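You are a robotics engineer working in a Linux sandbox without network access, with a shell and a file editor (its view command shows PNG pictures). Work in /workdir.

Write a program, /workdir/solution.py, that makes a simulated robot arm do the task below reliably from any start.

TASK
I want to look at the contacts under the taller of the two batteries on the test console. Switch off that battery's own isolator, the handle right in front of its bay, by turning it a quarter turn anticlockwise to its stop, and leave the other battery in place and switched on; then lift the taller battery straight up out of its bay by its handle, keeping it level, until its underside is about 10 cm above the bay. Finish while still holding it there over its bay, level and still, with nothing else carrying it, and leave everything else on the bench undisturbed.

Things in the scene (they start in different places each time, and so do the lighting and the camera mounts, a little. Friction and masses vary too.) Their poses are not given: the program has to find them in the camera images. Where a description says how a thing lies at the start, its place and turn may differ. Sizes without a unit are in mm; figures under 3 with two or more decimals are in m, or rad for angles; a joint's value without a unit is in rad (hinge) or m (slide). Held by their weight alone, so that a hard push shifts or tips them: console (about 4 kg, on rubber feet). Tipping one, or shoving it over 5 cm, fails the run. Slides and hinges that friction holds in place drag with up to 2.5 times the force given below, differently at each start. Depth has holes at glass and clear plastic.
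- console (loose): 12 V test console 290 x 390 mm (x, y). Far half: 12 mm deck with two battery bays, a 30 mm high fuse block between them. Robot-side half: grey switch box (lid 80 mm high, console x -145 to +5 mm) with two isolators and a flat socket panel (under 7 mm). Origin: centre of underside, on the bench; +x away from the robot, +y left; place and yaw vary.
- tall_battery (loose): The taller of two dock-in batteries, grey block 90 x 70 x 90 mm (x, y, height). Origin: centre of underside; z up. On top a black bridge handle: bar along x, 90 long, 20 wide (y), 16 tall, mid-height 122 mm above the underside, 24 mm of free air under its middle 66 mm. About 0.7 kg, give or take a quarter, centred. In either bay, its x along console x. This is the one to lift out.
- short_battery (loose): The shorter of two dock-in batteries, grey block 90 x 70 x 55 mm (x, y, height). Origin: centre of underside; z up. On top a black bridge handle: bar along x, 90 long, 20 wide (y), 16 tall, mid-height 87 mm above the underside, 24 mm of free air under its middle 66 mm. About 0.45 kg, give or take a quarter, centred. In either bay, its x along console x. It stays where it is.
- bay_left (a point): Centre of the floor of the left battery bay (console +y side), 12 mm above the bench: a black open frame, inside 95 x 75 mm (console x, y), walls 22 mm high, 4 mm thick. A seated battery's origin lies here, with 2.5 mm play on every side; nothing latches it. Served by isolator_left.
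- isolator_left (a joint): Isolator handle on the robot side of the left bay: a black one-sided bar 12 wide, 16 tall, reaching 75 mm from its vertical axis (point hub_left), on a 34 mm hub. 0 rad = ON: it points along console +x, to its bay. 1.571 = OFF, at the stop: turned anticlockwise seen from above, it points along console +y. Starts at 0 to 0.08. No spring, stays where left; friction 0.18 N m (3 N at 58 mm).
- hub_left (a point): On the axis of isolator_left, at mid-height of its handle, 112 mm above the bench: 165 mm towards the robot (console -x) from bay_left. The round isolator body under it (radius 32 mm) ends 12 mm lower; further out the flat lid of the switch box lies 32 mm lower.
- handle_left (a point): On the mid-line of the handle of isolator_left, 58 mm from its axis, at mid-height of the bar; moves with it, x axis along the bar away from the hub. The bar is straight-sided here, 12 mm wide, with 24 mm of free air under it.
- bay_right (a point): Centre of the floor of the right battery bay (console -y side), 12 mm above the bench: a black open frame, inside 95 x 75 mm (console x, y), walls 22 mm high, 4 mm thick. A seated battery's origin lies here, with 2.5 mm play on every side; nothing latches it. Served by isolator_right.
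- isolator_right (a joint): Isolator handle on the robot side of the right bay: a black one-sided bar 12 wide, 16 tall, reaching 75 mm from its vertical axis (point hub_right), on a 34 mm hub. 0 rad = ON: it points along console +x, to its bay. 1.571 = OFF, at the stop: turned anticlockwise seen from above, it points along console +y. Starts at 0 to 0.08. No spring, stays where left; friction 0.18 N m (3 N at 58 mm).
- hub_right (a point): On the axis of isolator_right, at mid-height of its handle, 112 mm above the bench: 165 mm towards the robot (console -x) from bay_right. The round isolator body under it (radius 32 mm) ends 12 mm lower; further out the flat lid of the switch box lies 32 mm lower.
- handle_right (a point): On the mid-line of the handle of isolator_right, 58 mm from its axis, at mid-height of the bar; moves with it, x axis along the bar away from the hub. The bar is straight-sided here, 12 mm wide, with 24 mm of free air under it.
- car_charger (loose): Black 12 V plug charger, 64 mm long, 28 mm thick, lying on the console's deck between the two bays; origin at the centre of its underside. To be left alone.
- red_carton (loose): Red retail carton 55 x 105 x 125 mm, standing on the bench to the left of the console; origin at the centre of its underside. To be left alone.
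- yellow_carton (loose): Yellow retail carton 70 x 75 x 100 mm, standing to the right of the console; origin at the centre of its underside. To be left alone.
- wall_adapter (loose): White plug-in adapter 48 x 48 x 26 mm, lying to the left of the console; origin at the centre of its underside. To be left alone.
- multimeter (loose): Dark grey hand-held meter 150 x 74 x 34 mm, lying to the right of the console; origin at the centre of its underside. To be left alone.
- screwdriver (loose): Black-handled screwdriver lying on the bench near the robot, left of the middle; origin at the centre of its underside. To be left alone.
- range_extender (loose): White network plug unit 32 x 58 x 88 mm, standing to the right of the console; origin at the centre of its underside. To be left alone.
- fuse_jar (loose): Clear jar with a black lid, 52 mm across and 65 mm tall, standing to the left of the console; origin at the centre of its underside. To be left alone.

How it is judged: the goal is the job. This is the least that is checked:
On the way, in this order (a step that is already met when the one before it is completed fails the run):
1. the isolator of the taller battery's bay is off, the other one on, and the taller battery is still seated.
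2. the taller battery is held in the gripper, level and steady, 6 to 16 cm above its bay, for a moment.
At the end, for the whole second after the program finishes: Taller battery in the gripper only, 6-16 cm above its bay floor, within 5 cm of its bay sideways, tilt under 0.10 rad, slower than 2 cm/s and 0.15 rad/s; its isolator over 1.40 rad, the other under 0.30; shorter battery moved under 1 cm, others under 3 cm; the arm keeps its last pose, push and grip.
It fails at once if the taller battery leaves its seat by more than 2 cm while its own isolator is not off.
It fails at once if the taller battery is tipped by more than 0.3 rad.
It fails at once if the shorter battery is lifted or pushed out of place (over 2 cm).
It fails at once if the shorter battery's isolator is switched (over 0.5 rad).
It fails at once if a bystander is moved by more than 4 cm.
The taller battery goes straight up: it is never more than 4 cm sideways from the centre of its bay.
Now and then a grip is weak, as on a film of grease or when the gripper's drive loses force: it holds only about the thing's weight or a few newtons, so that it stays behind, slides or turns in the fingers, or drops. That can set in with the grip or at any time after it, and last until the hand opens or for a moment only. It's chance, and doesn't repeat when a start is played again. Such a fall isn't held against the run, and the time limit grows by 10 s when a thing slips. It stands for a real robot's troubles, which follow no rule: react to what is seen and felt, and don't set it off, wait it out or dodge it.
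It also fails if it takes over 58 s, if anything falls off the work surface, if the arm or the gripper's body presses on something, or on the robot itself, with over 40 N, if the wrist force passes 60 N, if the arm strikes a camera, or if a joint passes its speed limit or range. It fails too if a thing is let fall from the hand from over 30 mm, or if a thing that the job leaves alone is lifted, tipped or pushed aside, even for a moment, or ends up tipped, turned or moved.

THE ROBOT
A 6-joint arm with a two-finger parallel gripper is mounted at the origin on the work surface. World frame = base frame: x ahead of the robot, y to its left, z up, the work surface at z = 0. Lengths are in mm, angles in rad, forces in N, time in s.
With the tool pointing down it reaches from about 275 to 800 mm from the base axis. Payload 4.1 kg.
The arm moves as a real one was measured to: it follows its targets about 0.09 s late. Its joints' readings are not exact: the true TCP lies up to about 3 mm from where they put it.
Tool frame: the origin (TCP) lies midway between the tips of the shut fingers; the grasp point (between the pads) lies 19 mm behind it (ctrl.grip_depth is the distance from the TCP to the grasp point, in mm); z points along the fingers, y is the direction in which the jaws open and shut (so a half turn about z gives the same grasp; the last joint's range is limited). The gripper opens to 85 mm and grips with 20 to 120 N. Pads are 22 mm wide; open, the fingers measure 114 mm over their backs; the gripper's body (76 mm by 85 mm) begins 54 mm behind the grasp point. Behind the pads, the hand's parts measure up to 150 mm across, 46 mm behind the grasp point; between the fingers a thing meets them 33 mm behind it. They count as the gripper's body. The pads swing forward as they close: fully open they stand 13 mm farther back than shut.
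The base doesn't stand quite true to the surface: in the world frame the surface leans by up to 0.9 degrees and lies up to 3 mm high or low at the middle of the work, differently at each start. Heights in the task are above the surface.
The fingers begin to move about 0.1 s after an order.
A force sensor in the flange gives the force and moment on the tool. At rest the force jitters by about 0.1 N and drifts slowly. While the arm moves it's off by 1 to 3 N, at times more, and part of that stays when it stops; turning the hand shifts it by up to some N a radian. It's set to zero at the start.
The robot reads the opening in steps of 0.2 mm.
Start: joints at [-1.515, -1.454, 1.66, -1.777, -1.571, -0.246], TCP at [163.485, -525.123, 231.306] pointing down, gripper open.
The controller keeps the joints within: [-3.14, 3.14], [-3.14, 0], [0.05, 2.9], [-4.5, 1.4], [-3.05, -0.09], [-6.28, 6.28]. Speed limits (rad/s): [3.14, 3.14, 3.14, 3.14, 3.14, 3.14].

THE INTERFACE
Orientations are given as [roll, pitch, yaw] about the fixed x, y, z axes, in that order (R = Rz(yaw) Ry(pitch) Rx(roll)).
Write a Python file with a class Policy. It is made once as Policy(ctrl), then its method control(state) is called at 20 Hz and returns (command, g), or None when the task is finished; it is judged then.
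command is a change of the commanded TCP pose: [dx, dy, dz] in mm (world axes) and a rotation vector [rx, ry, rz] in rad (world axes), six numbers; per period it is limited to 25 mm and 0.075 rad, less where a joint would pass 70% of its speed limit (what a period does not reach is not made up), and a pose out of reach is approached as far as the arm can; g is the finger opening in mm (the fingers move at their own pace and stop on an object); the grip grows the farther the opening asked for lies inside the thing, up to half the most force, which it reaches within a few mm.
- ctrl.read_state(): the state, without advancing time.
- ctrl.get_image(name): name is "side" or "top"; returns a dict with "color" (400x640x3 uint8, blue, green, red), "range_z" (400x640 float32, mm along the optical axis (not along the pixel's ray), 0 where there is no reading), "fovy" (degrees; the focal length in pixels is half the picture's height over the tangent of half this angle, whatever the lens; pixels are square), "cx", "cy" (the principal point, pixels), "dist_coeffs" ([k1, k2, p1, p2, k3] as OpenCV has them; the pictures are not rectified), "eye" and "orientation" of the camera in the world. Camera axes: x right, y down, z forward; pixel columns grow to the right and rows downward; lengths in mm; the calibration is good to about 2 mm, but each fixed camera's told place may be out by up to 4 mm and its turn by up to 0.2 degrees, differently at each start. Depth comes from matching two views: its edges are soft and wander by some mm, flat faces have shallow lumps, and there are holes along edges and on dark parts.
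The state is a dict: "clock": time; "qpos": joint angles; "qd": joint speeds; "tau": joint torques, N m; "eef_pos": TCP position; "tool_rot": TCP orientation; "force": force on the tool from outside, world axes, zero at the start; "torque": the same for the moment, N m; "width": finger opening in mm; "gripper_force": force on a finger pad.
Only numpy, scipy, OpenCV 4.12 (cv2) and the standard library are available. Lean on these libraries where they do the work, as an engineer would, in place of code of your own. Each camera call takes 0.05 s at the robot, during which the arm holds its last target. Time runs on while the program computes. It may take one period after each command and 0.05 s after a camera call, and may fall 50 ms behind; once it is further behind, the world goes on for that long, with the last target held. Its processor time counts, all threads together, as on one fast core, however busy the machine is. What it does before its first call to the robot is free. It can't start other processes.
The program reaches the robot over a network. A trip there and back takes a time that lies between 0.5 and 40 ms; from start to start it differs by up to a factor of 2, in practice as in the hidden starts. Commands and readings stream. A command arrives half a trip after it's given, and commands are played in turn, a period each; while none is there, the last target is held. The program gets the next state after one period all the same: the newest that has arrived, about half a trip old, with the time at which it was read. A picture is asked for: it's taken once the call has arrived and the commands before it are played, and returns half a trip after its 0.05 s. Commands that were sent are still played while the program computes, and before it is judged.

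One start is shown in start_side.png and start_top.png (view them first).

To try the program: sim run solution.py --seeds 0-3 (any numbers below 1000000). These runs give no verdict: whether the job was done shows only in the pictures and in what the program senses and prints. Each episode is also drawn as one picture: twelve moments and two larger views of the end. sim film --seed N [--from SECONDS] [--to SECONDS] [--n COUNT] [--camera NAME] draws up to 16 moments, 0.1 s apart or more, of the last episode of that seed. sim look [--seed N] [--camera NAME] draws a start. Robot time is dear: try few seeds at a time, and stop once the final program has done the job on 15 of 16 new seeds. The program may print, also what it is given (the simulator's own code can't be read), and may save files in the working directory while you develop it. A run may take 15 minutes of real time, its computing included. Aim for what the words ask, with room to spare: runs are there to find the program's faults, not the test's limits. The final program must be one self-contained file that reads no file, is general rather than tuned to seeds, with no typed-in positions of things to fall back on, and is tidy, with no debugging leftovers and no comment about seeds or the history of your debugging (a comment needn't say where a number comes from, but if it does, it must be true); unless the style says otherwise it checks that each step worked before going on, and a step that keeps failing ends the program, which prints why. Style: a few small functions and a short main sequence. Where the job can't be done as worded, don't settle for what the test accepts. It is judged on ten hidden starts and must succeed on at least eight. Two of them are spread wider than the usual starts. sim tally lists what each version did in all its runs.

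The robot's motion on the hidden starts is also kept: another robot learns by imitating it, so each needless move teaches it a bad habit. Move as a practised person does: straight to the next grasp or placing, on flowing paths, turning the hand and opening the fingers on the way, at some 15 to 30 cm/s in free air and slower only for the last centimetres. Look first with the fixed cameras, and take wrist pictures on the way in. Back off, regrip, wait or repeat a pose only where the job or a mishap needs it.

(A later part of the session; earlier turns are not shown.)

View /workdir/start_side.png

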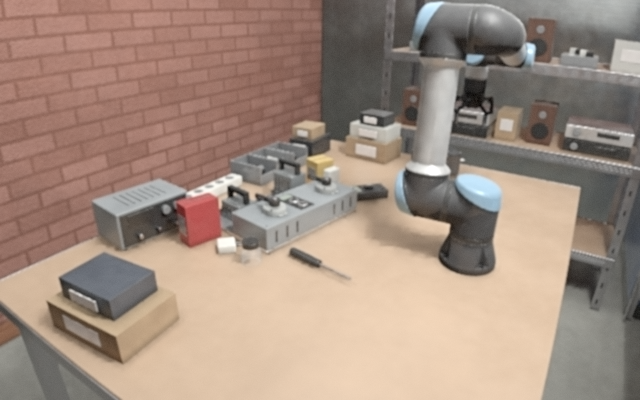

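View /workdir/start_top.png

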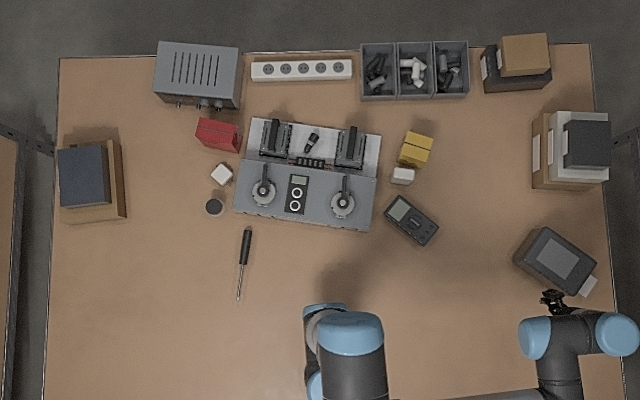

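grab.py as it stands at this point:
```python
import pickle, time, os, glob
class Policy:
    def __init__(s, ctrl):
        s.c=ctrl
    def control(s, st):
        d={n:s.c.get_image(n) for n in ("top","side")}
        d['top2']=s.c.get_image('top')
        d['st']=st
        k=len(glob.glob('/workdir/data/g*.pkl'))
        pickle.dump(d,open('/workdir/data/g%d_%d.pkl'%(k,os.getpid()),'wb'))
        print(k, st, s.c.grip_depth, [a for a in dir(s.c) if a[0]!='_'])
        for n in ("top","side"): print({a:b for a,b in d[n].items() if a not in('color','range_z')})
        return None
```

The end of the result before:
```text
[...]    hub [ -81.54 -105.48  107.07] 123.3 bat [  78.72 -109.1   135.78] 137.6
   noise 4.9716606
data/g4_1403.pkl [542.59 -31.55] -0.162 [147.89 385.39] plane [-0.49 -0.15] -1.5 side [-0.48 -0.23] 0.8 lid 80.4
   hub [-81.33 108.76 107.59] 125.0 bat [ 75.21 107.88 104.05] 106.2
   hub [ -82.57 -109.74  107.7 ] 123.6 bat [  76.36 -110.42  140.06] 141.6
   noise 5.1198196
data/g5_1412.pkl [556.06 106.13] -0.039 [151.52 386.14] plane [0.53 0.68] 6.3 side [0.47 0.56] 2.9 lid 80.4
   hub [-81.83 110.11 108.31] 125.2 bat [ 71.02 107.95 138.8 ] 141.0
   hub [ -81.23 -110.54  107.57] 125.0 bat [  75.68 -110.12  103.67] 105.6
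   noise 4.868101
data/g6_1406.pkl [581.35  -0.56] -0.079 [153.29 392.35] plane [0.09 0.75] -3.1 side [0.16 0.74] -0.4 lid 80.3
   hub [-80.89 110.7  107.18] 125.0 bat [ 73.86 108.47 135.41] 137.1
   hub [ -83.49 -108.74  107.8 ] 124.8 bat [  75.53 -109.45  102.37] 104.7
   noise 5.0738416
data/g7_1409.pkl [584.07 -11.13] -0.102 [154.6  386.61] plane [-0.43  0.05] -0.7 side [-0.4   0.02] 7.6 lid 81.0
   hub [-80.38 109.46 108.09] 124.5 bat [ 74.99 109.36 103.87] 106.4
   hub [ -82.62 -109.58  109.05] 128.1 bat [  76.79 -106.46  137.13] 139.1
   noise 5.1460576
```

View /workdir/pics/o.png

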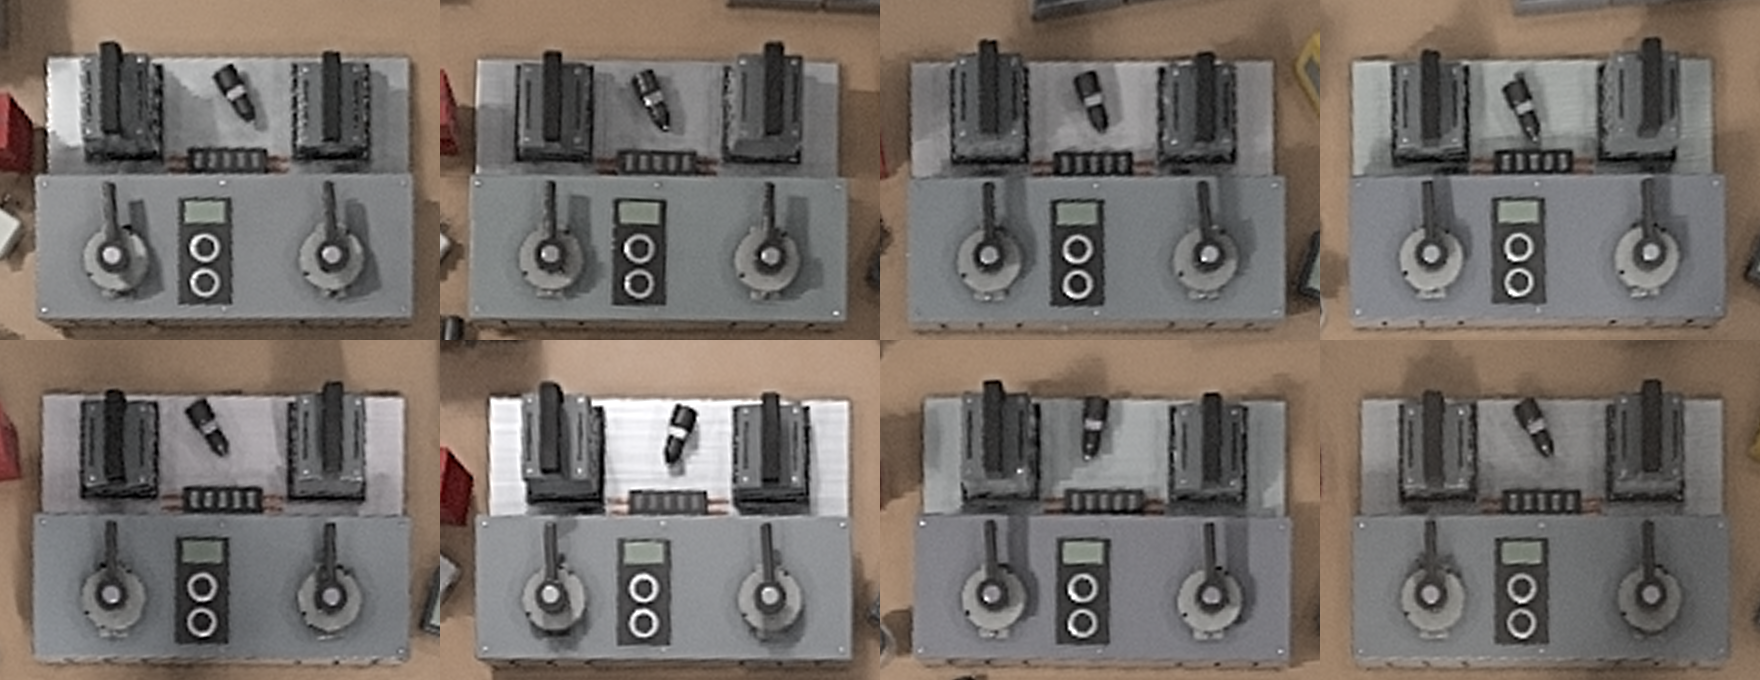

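```bash
cd /workdir; cat > solution.py <<'E'
"""Switch off the taller battery's isolator, then lift that battery and hold it over its bay.

Lengths are in mm. Planning is done in the console's frame: origin on the bench under the
console's centre, x from the isolators to the bays, z square to the bench.
"""
from collections import namedtuple

import cv2
import numpy as np
from scipy import ndimage
from scipy.interpolate import BPoly
from scipy.optimize import least_squares
from scipy.spatial.transform import Rotation, Slerp

PERIOD = 0.05
CAMERAS = ("top", "side")
UP = np.array([0.0, 0.0, 1.0])

# Shapes are lists of boxes: (centre, half sizes).
SWITCH_BOX = [((-70, 0, 40), (75, 195, 40))]
BATTERY = [((0, 0, 45), (45, 35, 45)), ((0, 0, 122), (45, 10, 8))]
HUB_X, HUB_Y, CAP_Z = -85, 110, 124
BAY_X, BAY_Z = 80, 12
OFF = np.pi / 2

LEVER_RADIUS, LEVER_TCP_Z, LEVER_WIDTH = 60, 96, 12
LEVER_OPEN, LEVER_LOOSE = 40, 17
BAR_TCP_Z, BAR_WIDTH, BAR_OPEN = 101, 20, 50
LIFT = 100


class Failed(Exception):
    """The job cannot go on; the message says why."""


class Pose(namedtuple("Pose", "pos rot")):
    def __mul__(self, other):
        return Pose(self.pos + self.rot.apply(other.pos), self.rot * other.rot)

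    def inv(self):
        return Pose(-self.rot.inv().apply(self.pos), self.rot.inv())

    def apply(self, points):
        return points @ self.rot.as_matrix().T + self.pos


def pose(x, y, z, yaw=0.0, roll=0.0):
    return Pose(np.array([x, y, z], float), Rotation.from_euler("xyz", [roll, 0, yaw]))


# ---------------------------------------------------------------- seeing

def camera(image):
    """The camera's matrix and its pose in the world."""
    f = len(image["color"]) / 2 / np.tan(np.radians(image["fovy"]) / 2)
    matrix = np.array([[f, 0, image["cx"]], [0, f, image["cy"]], [0, 0, 1]])
    return matrix, Pose(np.array(image["eye"]), Rotation.from_euler("xyz", image["orientation"]))


def project(image, points):
    matrix, eye = camera(image)
    pixels = cv2.projectPoints(eye.inv().apply(points.reshape(-1, 3)), np.zeros(3), np.zeros(3),
                               matrix, image["dist_coeffs"])[0]
    return pixels.reshape(points.shape[:-1] + (2,)).astype(np.float32)


def cloud(image, frame, low, high):
    """The depth points inside a box, in the coordinates of the given frame."""
    matrix, eye = camera(image)
    corners = np.stack(np.meshgrid(*zip(low, high)), -1).reshape(-1, 3)
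    x, y, w, h = cv2.boundingRect(project(image, frame.apply(corners)))
    x, y, depth = max(x, 0), max(y, 0), image["range_z"]
    pixels = np.argwhere(depth[y:y + h, x:x + w] > 0)[:, ::-1] + (x, y)
    if not len(pixels):
        return np.empty((0, 3))
    rays = cv2.undistortPoints(pixels[:, None].astype(np.float32), matrix, image["dist_coeffs"])[:, 0]
    points = np.c_[rays, np.ones(len(rays))] * depth[pixels[:, 1], pixels[:, 0], None]
    points = (frame.inv() * eye).apply(points)
    return points[((points > low) & (points < high)).all(1)]


def find_bench(image):
    """A frame lying in the bench's surface, and the points on and above the bench in it."""
    points = cloud(image, pose(0, 0, 0), (200, -520, -30), (850, 520, 170))
    flat = points[points[:, 2] < 25][::5]
    near = flat
    for band in (10, 6, 6, 6):
        a, b, c = np.linalg.lstsq(np.c_[near[:, :2], np.ones(len(near))], near[:, 2], rcond=None)[0]
        near = flat[abs(flat @ (a, b, -1) + c) < band]
    bench = Pose(c * UP, Rotation.from_rotvec([b, -a, 0]))
    return bench, bench.inv().apply(points)


def find_lid(points, cell=5):
    """Rough console pose on the bench, from the 150 x 390 lid of its switch box."""
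    flat = points[abs(points[:, 2] - 80) < 10, :2]
    if len(flat):
        index = tuple(((flat - flat.min(0)) // cell).astype(int).T)
        grid = np.zeros(np.max(index, 1) + 1, bool)
        grid[index] = True
        labels = ndimage.label(ndimage.binary_opening(grid, np.ones((4, 4))))[0][index]
        for label in np.unique(labels[labels > 0]):
            (x, y), size, angle = cv2.minAreaRect(flat[labels == label].astype(np.float32))
            if np.allclose(sorted(size), (150, 390), atol=25):
                yaw = np.radians((angle + 90 * (size[0] > size[1]) + 90) % 180 - 90)
                return pose(x, y, 0, yaw) * pose(70, 0, 0)
    raise Failed("the console is not in the top picture")


def find_hub(image, console, side):
    """Centre of an isolator's hub: a bright cap inside a black ring."""
    x, y = np.mgrid[-36:37, -36:37]
    grid = np.dstack([x + HUB_X, y + side * HUB_Y, np.full(x.shape, CAP_Z)]).astype(float)
    grey = cv2.cvtColor(image["color"], cv2.COLOR_BGR2GRAY)
    patch = cv2.remap(grey, project(image, console.apply(grid)), None, cv2.INTER_CUBIC)
    radius = np.hypot(*np.mgrid[-16:17, -16:17])
    cap = np.clip(8.5 - radius, 0, 1).astype(np.float32)
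    score = cv2.matchTemplate(patch.astype(np.float32), cap, cv2.TM_CCOEFF_NORMED,
                              mask=(radius < 15).astype(np.float32))
    if not score.max() > 0.6:
        raise Failed("an isolator's hub is not in the top picture")
    peak = ndimage.center_of_mass(np.clip(score - 0.8 * score.max(), 0, None))
    return np.array(peak) - 20 + (HUB_X, side * HUB_Y)


def fit_shape(points, shape, guess):
    """The pose near the guess that lays the shape's surface on the points, and how many agree."""
    def moved(v):
        return guess * Pose(v[:3], Rotation.from_rotvec(v[3:] / 100))

    def gaps(v):
        local = moved(v).inv().apply(points)
        out = [abs(local - centre) - half for centre, half in shape]
        return np.min([np.linalg.norm(d.clip(0), axis=1) + d.max(1).clip(None, 0) for d in out], 0)

    points = points[::len(points) // 1200 + 1]
    fit = least_squares(lambda v: np.r_[gaps(v), 0.1 * v], np.zeros(6), loss="cauchy", f_scale=3,
                        xtol=1e-2, ftol=1e-3, max_nfev=30)
    return moved(fit.x), np.sum(abs(gaps(fit.x)) < 5)


def find_console(images):
    """The console's pose as each camera sees it; the cameras' own errors make these differ."""
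    bench, points = find_bench(images["top"])
    rough = bench * find_lid(points)
    left, right = (find_hub(images["top"], rough, side) for side in (1, -1))
    dx, dy = left - right
    top = rough * pose(*(left + right) / 2, 0, np.arctan2(-dx, dy)) * pose(-HUB_X, 0, 0)
    points = cloud(images["side"], top, (-165, -215, 15), (20, 215, 95))
    return {"top": top, "side": top * fit_shape(points, SWITCH_BOX, pose(0, 0, 0))[0]}


def taller_side(image, console):
    """+1 if the taller battery is in the left bay, -1 if in the right."""
    tops = [cloud(image, console * pose(BAY_X, side * HUB_Y, 0), (-40, -30, 40), (40, 30, 170))[:, 2]
            for side in (1, -1)]
    if min(map(len, tops)) < 50 or abs(np.median(tops[0]) - np.median(tops[1])) < 15:
        raise Failed("cannot tell which battery is the taller")
    return 1 if np.median(tops[0]) > np.median(tops[1]) else -1


def lever_angle(images, views, side):
    """An isolator's angle, from the depth points on its bar; nan if it is hidden."""
    hub = pose(HUB_X, side * HUB_Y, 0)
    x, y, _ = np.vstack([cloud(image, views[name] * hub, (-30, -30, 103), (80, 80, 128))
                         for name, image in images.items()]).T
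    angles = np.arctan2(y, x)[abs(np.hypot(x, y) - 57) < 18]
    return np.median(angles) if len(angles) >= 10 else np.nan


def find_battery(images, views, guess, ceiling):
    """The taller battery's pose, from the points over its bay and under the ceiling height."""
    x, y, _ = guess.pos
    points = np.vstack([cloud(image, views[name], (x - 62, y - 58, 42), (x + 75, y + 58, ceiling))
                        for name, image in images.items()])
    battery, support = fit_shape(points, BATTERY, guess)
    if support < 100:
        raise Failed("the taller battery is not to be seen at its bay")
    return battery
E
cat > t.py <<'E'
import pickle,glob,time
from solution import *
np.set_printoptions(precision=2,suppress=True,linewidth=160)
def s(p): return f"{p.pos} {p.rot.as_rotvec()*100}"
for f in sorted(glob.glob('data/g*.pkl')):
    d=pickle.load(open(f,'rb'));ims={n:d[n] for n in CAMERAS}
    t=time.process_time();v=find_console(ims);sd=taller_side(ims['top'],v['top']);t=time.process_time()-t
    print(f,sd,round(t,2),s(v['top']),'side-top',s(v['top'].inv()*v['side']))
    print('  hubs',find_hub(ims['top'],v['top'],1),find_hub(ims['top'],v['top'],-1),'lever',np.array([[lever_angle({n:ims[n]},v,k) for n in CAMERAS] for k in (1,-1)]).ravel())
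    for c in (['top'],['side'],CAMERAS):
        t=time.process_time()
        try: print('  bat',c,s(find_battery({n:ims[n] for n in c},v,pose(80,sd*110,12),170)),round(time.process_time()-t,3))
        except Failed as e: print(e)
E
OMP_NUM_THREADS=1 OPENBLAS_NUM_THREADS=1 python3 t.py
```

```text
data/g0_872.pkl 1 0.11 [580.67  38.48   2.47] [  0.2   -1.31 -14.94] side-top [1.41 6.76 1.11] [ 0.5  -0.69  0.66]
  hubs [-84.98 109.65] [ -85.02 -109.68] lever [0.04 0.06 0.06 0.05]
  bat ['top'] [ 80.15 109.38  12.25] [-2.71  0.52  2.29] 0.024
  bat ['side'] [ 80.89 109.6    8.98] [ 0.37  0.04 -0.1 ] 0.023
  bat ('top', 'side') [ 80.84 108.85  10.8 ] [-1.75 -0.43  1.18] 0.024
data/g1_874.pkl -1 0.11 [582.63 -44.27  -0.45] [ 1.1  -0.39  4.39] side-top [ 1.18 -3.67 -1.18] [-0.57  3.17 -0.62]
  hubs [-84.99 109.98] [ -85.   -110.01] lever [-0.05  0.04  0.07  0.  ]
  bat ['top'] [  78.11 -107.37   12.47] [ 4.41  1.51 -1.37] 0.023
  bat ['side'] [  73.54 -106.11   14.03] [6.5  3.72 3.75] 0.028
  bat ('top', 'side') [  77.33 -106.84   13.06] [4.84 0.94 1.54] 0.028
data/g2_870.pkl 1 0.11 [ 588.94 -141.6     2.41] [  0.67   0.23 -17.08] side-top [-0.38  0.21 -8.07] [-0.98  4.79 -0.11]
  hubs [-85.01 110.  ] [ -84.99 -110.01] lever [-0.04 -0.11  0.05 -0.02]
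  bat ['top'] [ 81.14 112.78   9.88] [ 3.57 -4.84 -3.1 ] 0.041
  bat ['side'] [ 77.66 110.89  15.66] [ 1.55 -3.1   1.15] 0.026
  bat ('top', 'side') [ 79.98 112.22  12.24] [ 3.5  -4.98  0.73] 0.035
data/g3_875.pkl -1 0.11 [ 591.65 -104.7    -2.03] [ 0.04  1.17 -8.75] side-top [  6.99 -11.69  -3.84] [-0.07  1.52  1.14]
  hubs [-85.01 109.56] [ -84.97 -109.57] lever [ 0.06  0.06  0.02 -0.05]
  bat ['top'] [  77.4  -107.96    9.99] [0.38 2.02 0.32] 0.023
  bat ['side'] [  73.39 -114.92   11.13] [-0.69  7.91 -4.42] 0.023
  bat ('top', 'side') [  77.28 -112.56   10.33] [-0.42  2.53 -0.16] 0.03
data/g4_1403.pkl -1 0.1 [540.95 -33.6   -1.37] [ -0.34   0.81 -17.02] side-top [ 2.48 -0.97  2.27] [-1.03  0.72  0.83]
  hubs [-84.99 109.93] [ -85.01 -109.91] lever [ 0.02  0.04 -0.01  0.08]
  bat ['top'] [  79.91 -107.23   12.66] [2.1 4.3 5. ] 0.027
  bat ['side'] [  78.44 -104.15    7.45] [ 5.88 -0.26 -2.37] 0.024
  bat ('top', 'side') [  79.5  -106.43   11.53] [2.56 2.89 2.89] 0.022
data/g5_1412.pkl 1 0.16 [557.52 107.23   7.54] [ 1.19 -0.85 -4.43] side-top [ 3.54  4.04 -2.24] [-0.14 -0.55  1.11]
  hubs [-84.98 109.53] [ -85.   -109.52] lever [0.05 0.01 0.05 0.03]
  bat ['top'] [ 75.2  110.68  12.16] [0.31 3.1  0.53] 0.023
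  bat ['side'] [ 81.73 114.5   10.17] [ 5.49  0.27 -1.  ] 0.028
  bat ('top', 'side') [ 77.1  112.52  11.57] [ 2.92  4.35 -1.82] 0.029
data/g6_1406.pkl 1 0.11 [581.41  -0.83  -3.25] [ 1.26 -0.06 -8.62] side-top [3.92 0.3  5.11] [-0.57 -0.88  0.45]
  hubs [-85.01 110.05] [ -85.   -110.03] lever [ 0.03  0.05 -0.    0.02]
  bat ['top'] [ 80.4  110.89   8.46] [-1.22  2.62  3.95] 0.032
  bat ['side'] [ 75.94 110.08  10.27] [ 2.55  3.97 -2.45] 0.026
  bat ('top', 'side') [ 79.75 110.29   9.52] [1.55 1.36 0.25] 0.023
data/g7_1409.pkl -1 0.13 [583.68 -11.66  -0.9 ] [  0.03   0.79 -10.2 ] side-top [-2.7   6.78  7.76] [-0.05  0.71  1.14]
  hubs [-85.   110.07] [ -85.01 -110.08] lever [ 0.   -0.01  0.07  0.03]
  bat ['top'] [  79.34 -106.02   11.11] [ 3.65  2.9  -1.5 ] 0.03
  bat ['side'] [  77.61 -109.93    9.92] [ 5.   -0.57 -5.01] 0.023
  bat ('top', 'side') [  79.19 -109.86   11.46] [ 2.42  1.67 -3.85] 0.021
```

```bash
cd /workdir; python3 - <<'E'
s=open('solution.py').read()
s=s.replace("SWITCH_BOX = [((-70, 0, 40), (75, 195, 40))]","BOX_ON_BENCH = [((-70, 0, 40), (75, 195, 40)), ((0, 0, -50), (999, 999, 50))]")
s=s.replace("(-165, -215, 15), (20, 215, 95))","(-330, -215, -25), (20, 215, 95))").replace("points, SWITCH_BOX","points, BOX_ON_BENCH")
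open('solution.py','w').write(s)
E
OMP_NUM_THREADS=1 OPENBLAS_NUM_THREADS=1 python3 t.py | grep -v "'top'"
cp solution.py see.py
cat > mot.py <<'E'


# ---------------------------------------------------------------- moving

def hand(x, y, z, yaw=0.0):
    """The tool pointing down, its jaws across the direction yaw."""
    return pose(x, y, z, yaw, np.pi)


def timing(speed_limit, lengths, acceleration=600):
    """Path parameter (0..1) for each period, from rest to rest under the speed limits."""
    distance = np.r_[0, np.cumsum(lengths)]
    squared = np.r_[0, speed_limit[1:-1], 0] ** 2
    gap = abs(distance[:, None] - distance)
    speed = np.sqrt(np.min(squared + 2 * acceleration * gap, 1))
    times = np.r_[0, np.cumsum(2 * lengths / (speed[1:] + speed[:-1]))]
    count = int(np.ceil(times[-1] / PERIOD))
    return np.interp(np.linspace(0, times[-1], count + 1)[1:], times, np.linspace(0, 1, len(times)))


class Policy:
    def __init__(self, ctrl):
        self.ctrl = ctrl
        self.job = self.run()

    def control(self, state):
        self.state = state
        try:
            return next(self.job, None)
        except Failed as reason:
            print("Stopped:", reason)
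            return None

    def look(self):
        return {name: self.ctrl.get_image(name) for name in CAMERAS}

    def tcp(self):
        return self.console.inv().apply(np.array(self.state["eef_pos"]))

    def force(self):
        return self.console.rot.inv().apply(self.state["force"])

    def step(self, target):
        turn = (target.rot * self.target.rot.inv()).as_rotvec()
        command = self.console.rot.apply([target.pos - self.target.pos, turn]).ravel()
        self.target = target
        yield command, self.opening

    def hold(self, seconds):
        for _ in range(round(seconds / PERIOD)):
            yield from self.step(self.target)

    def glide(self, goal, via=(), speed=280, arrive=50, stop=lambda: False):
        """Follow a Bezier curve to the goal, slowly at its end. True if stop() cut it short."""
        curve = BPoly(np.array([self.target.pos, *via, goal.pos])[:, None], [0, 1])
        slerp = Slerp([0, 1], Rotation.concatenate([self.target.rot, goal.rot]))
        u = np.linspace(0, 1, 200)
        progress = lambda u: np.sin(np.pi / 2 * np.clip(u / 0.85, 0, 1)) ** 2
        points = curve(u)
        angle = (goal.rot * self.target.rot.inv()).magnitude()
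        lengths = np.maximum(np.linalg.norm(np.diff(points, axis=0), axis=1),
                             np.diff(progress(u)) * angle * speed / 1.35) + 1e-6
        limit = np.minimum(speed, arrive + 3 * np.linalg.norm(points - goal.pos, axis=1))
        for at in timing(limit, lengths):
            if stop():
                return True
            yield from self.step(Pose(curve(at), slerp(progress(at))))
        return False

    def on_lever(self, angle):
        return pose(HUB_X, self.side * HUB_Y, 0, angle) * hand(LEVER_RADIUS, 0, LEVER_TCP_Z)

    def run(self):
        images = self.look()
        self.views = find_console(images)
        top, side = self.views["top"], self.views["side"]
        self.console = Pose(top.pos + UP * (side.pos - top.pos) / 2, top.rot)
        self.side = taller_side(images["top"], top)
        print('side',self.side,(top.inv()*side).pos)
        self.target = self.console.inv() * Pose(np.array(self.state["eef_pos"]), Rotation.from_euler("xyz", self.state["tool_rot"]))
        self.opening = LEVER_OPEN
        a=0.04
        goal=self.on_lever(a)
        self.ph='reach'
        yield from self.glide(goal,[goal.pos+130*UP,goal.pos+110*UP])
        self.ph='turn'
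        rate=0; ref=self.force(); hist=[]
        while a<OFF+0.35:
            rate=min(rate+0.2,1.2,max(0.25,3*(OFF-0.08-a)))
            a+=rate*PERIOD
            self.opening=np.interp(a,[0.04,0.45],[LEVER_OPEN,LEVER_LOOSE])
            yield from self.step(self.on_lever(a))
            f=-(self.force()-ref)@(-np.sin(a),np.cos(a),0);hist.append(f)
            if a>1.3 and f>np.median(hist[-15:])+5: break
        print('stop',a,self.tcp())
        self.ph='stop'
        self.opening=BAR_OPEN
        yield from self.hold(0.2)
        self.ph='cross'
        goal=hand(BAY_X,self.side*HUB_Y,BAY_Z+BAR_TCP_Z)
        p=self.target.pos
        yield from self.glide(goal,[p+90*UP,p+110*UP,goal.pos+90*UP,goal.pos+80*UP])
        self.ph='close'
        self.opening=0
        yield from self.hold(0.8)
        self.ims=[self.look()]
        print([lever_angle({n:self.ims[0][n]},self.views,k) for k in (self.side,-self.side) for n in CAMERAS])
        self.ph='lift'
        yield from self.glide(pose(0,0,LIFT)*goal,speed=120)
        self.ph='hold'
        yield from self.hold(0.5)
        self.ims.append(self.look())
        b=find_battery({'side':self.ims[1]['side']},self.views,pose(BAY_X,self.side*HUB_Y,BAY_Z+LIFT),self.target.pos[2]-3)
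        print(b.pos,b.rot.as_rotvec())
E
cat > logtail.py <<'E'


import pickle, os
_P=Policy
class Policy(_P):
    ph=''
    def __init__(s,c):
        s.pics=[]; s.log=[]
        class W:
            def get_image(_,n):
                im=c.get_image(n); s.pics.append((n,s.state['clock'],im)); return im
            def __getattr__(_,a): return getattr(c,a)
        super().__init__(W())
    def control(s,st):
        r=super().control(st)
        try: s.log.append(dict(st,ph=s.ph,tcp=s.tcp(),f=s.force(),tgt=s.target.pos,g=s.opening,cmd=None if r is None else r[0]))
        except AttributeError: pass
        if r is None:
            n='/workdir/data/r%d.pkl'%os.getpid(); print(n)
            pickle.dump(dict(log=s.log,pics=s.pics),open(n,'wb'))
        return r
E
cat see.py mot.py logtail.py > dev.py; sim run dev.py --seeds 0-3
```

```text
data/g0_872.pkl 1 0.14 [580.67  38.48   2.47] [  0.2   -1.31 -14.94] side-top [1.2  6.69 1.1 ] [ 0.2  -0.48  0.65]
  hubs [-84.98 109.65] [ -85.02 -109.68] lever [0.04 0.05 0.06 0.04]
  bat ['side'] [ 81.06 109.59   9.49] [ 0.62 -0.17 -0.12] 0.017
data/g1_874.pkl -1 0.09 [582.63 -44.27  -0.45] [ 1.1  -0.39  4.39] side-top [ 2.33 -3.49  0.2 ] [-0.1   0.14 -0.95]
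  hubs [-84.99 109.98] [ -85.   -110.01] lever [-0.05  0.04  0.07  0.01]
  bat ['side'] [  73.04 -106.07   10.93] [5.98 6.87 3.91] 0.025
data/g2_870.pkl 1 0.09 [ 588.94 -141.6     2.41] [  0.67   0.23 -17.08] side-top [ 1.83  0.42 -4.72] [-0.16 -0.63 -0.22]
  hubs [-85.01 110.  ] [ -84.99 -110.01] lever [-0.04 -0.07  0.05  0.01]
  bat ['side'] [ 76.25 110.73   7.17] [0.63 1.94 0.95] 0.018
data/g3_875.pkl -1 0.13 [ 591.65 -104.7    -2.03] [ 0.04  1.17 -8.75] side-top [  7.99 -11.47  -2.4 ] [-0.08 -0.57  1.03]
  hubs [-85.01 109.56] [ -84.97 -109.57] lever [ 0.06  0.07  0.02 -0.03]
  bat ['side'] [  72.78 -115.58    8.28] [-1.5   9.88 -4.2 ] 0.023
data/g4_1403.pkl -1 0.09 [540.95 -33.6   -1.37] [ -0.34   0.81 -17.02] side-top [ 3.11 -0.76  3.02] [-0.07 -0.31  0.54]
  hubs [-84.99 109.93] [ -85.01 -109.91] lever [ 0.02  0.06 -0.01  0.1 ]
  bat ['side'] [  78.19 -104.16    6.88] [ 4.82  0.78 -2.21] 0.017
data/g5_1412.pkl 1 0.08 [557.52 107.23   7.54] [ 1.19 -0.85 -4.43] side-top [ 3.62  4.23 -2.44] [-0.48 -0.4   1.31]
  hubs [-84.98 109.53] [ -85.   -109.52] lever [0.05 0.   0.05 0.02]
  bat ['side'] [ 81.92 114.06  10.88] [ 5.76  0.03 -1.19] 0.024
data/g6_1406.pkl 1 0.1 [581.41  -0.83  -3.25] [ 1.26 -0.06 -8.62] side-top [3.74 0.72 3.99] [ 0.27 -0.32  0.55]
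  hubs [-85.01 110.05] [ -85.   -110.03] lever [ 0.03  0.06 -0.    0.02]
  bat ['side'] [ 76.2  109.78  10.88] [ 1.83  3.37 -2.56] 0.029
data/g7_1409.pkl -1 0.13 [583.68 -11.66  -0.9 ] [  0.03   0.79 -10.2 ] side-top [-2.35  6.89  8.43] [ 0.36 -0.1   1.2 ]
  hubs [-85.   110.07] [ -85.01 -110.08] lever [ 0.   -0.    0.07  0.04]
  bat ['side'] [  77.4  -110.02    9.09] [ 4.61 -0.02 -5.05] 0.019
seed 0: ran (11.92 s)
  peaks (forces smoothed over 0.04 s; joint_speed as a share of its limit): {'wrist_N': 16.54, 'joint_speed': 0.4}
  printed:
    side 1 [ 1.83034431  0.42197761 -4.7158282 ]
    stop 1.6243621222781295 [-85.84933954 169.43626988  96.63303796]
    [np.float64(1.5644469330920088), np.float64(1.7280705546062531), np.float64(0.08126555348371338), np.float64(0.015932079353562195)]
    [ 78.21840435 110.97447222 112.19125476] [ 0.00771707 -0.01728466 -0.01328924]
    /workdir/data/r2048.pkl
seed 1: ran (11.44 s, 0.05 s of it while the program computed)
  peaks (forces smoothed over 0.04 s; joint_speed as a share of its limit): {'wrist_N': 16.98, 'joint_speed': 0.43}
  printed:
    side -1 [  7.99186739 -11.47129336  -2.39517666]
    stop 1.5868621222781296 [-83.77507565 -50.63492231  96.45612477]
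    [np.float64(1.5824652409547018), np.float64(1.646659872371489), np.float64(0.05785299389241565), np.float64(0.05141324794813495)]
    [  77.27540059 -109.2159188   112.35673179] [-0.01740982  0.00263459  0.04884779]
    /workdir/data/r2050.pkl
seed 2: ran (11.85 s)
  peaks (forces smoothed over 0.04 s; joint_speed as a share of its limit): {'wrist_N': 17.08, 'joint_speed': 0.43}
  printed:
    side -1 [ 2.32745326 -3.48993007  0.19668349]
    stop 1.6618621222781294 [-87.98836915 -50.34203735  96.73854996]
    [np.float64(1.5572700501404302), np.float64(1.6598637462688248), np.float64(-0.008495268435841755), np.float64(0.03667020655724462)]
    [  77.34524246 -110.09613237  112.23981803] [-0.01032368  0.00931434  0.00442757]
    /workdir/data/r2051.pkl
seed 3: ran (12.58 s)
  peaks (forces smoothed over 0.04 s; joint_speed as a share of its limit): {'wrist_N': 13.7, 'joint_speed': 0.38}
  printed:
    side 1 [1.20189337 6.68783866 1.10360597]
    stop 1.6493621222781294 [-87.15886153 170.34217945  96.69349347]
    [np.float64(1.580942808673127), np.float64(1.6372844452470852), np.float64(0.07204633323693507), np.float64(0.017096319783280422)]
    [ 80.23421217 107.86795572  42.93276107] [ 0.01382869  0.00515272 -0.01279297]
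    /workdir/data/r2053.pkl
seed 0 drawn, picture: /workdir/pics/film_12_0.png
seed 1 drawn, picture: /workdir/pics/film_12_1.png
seed 2 drawn, picture: /workdir/pics/film_12_2.png
seed 3 drawn, picture: /workdir/pics/film_12_3.png
4 run
```

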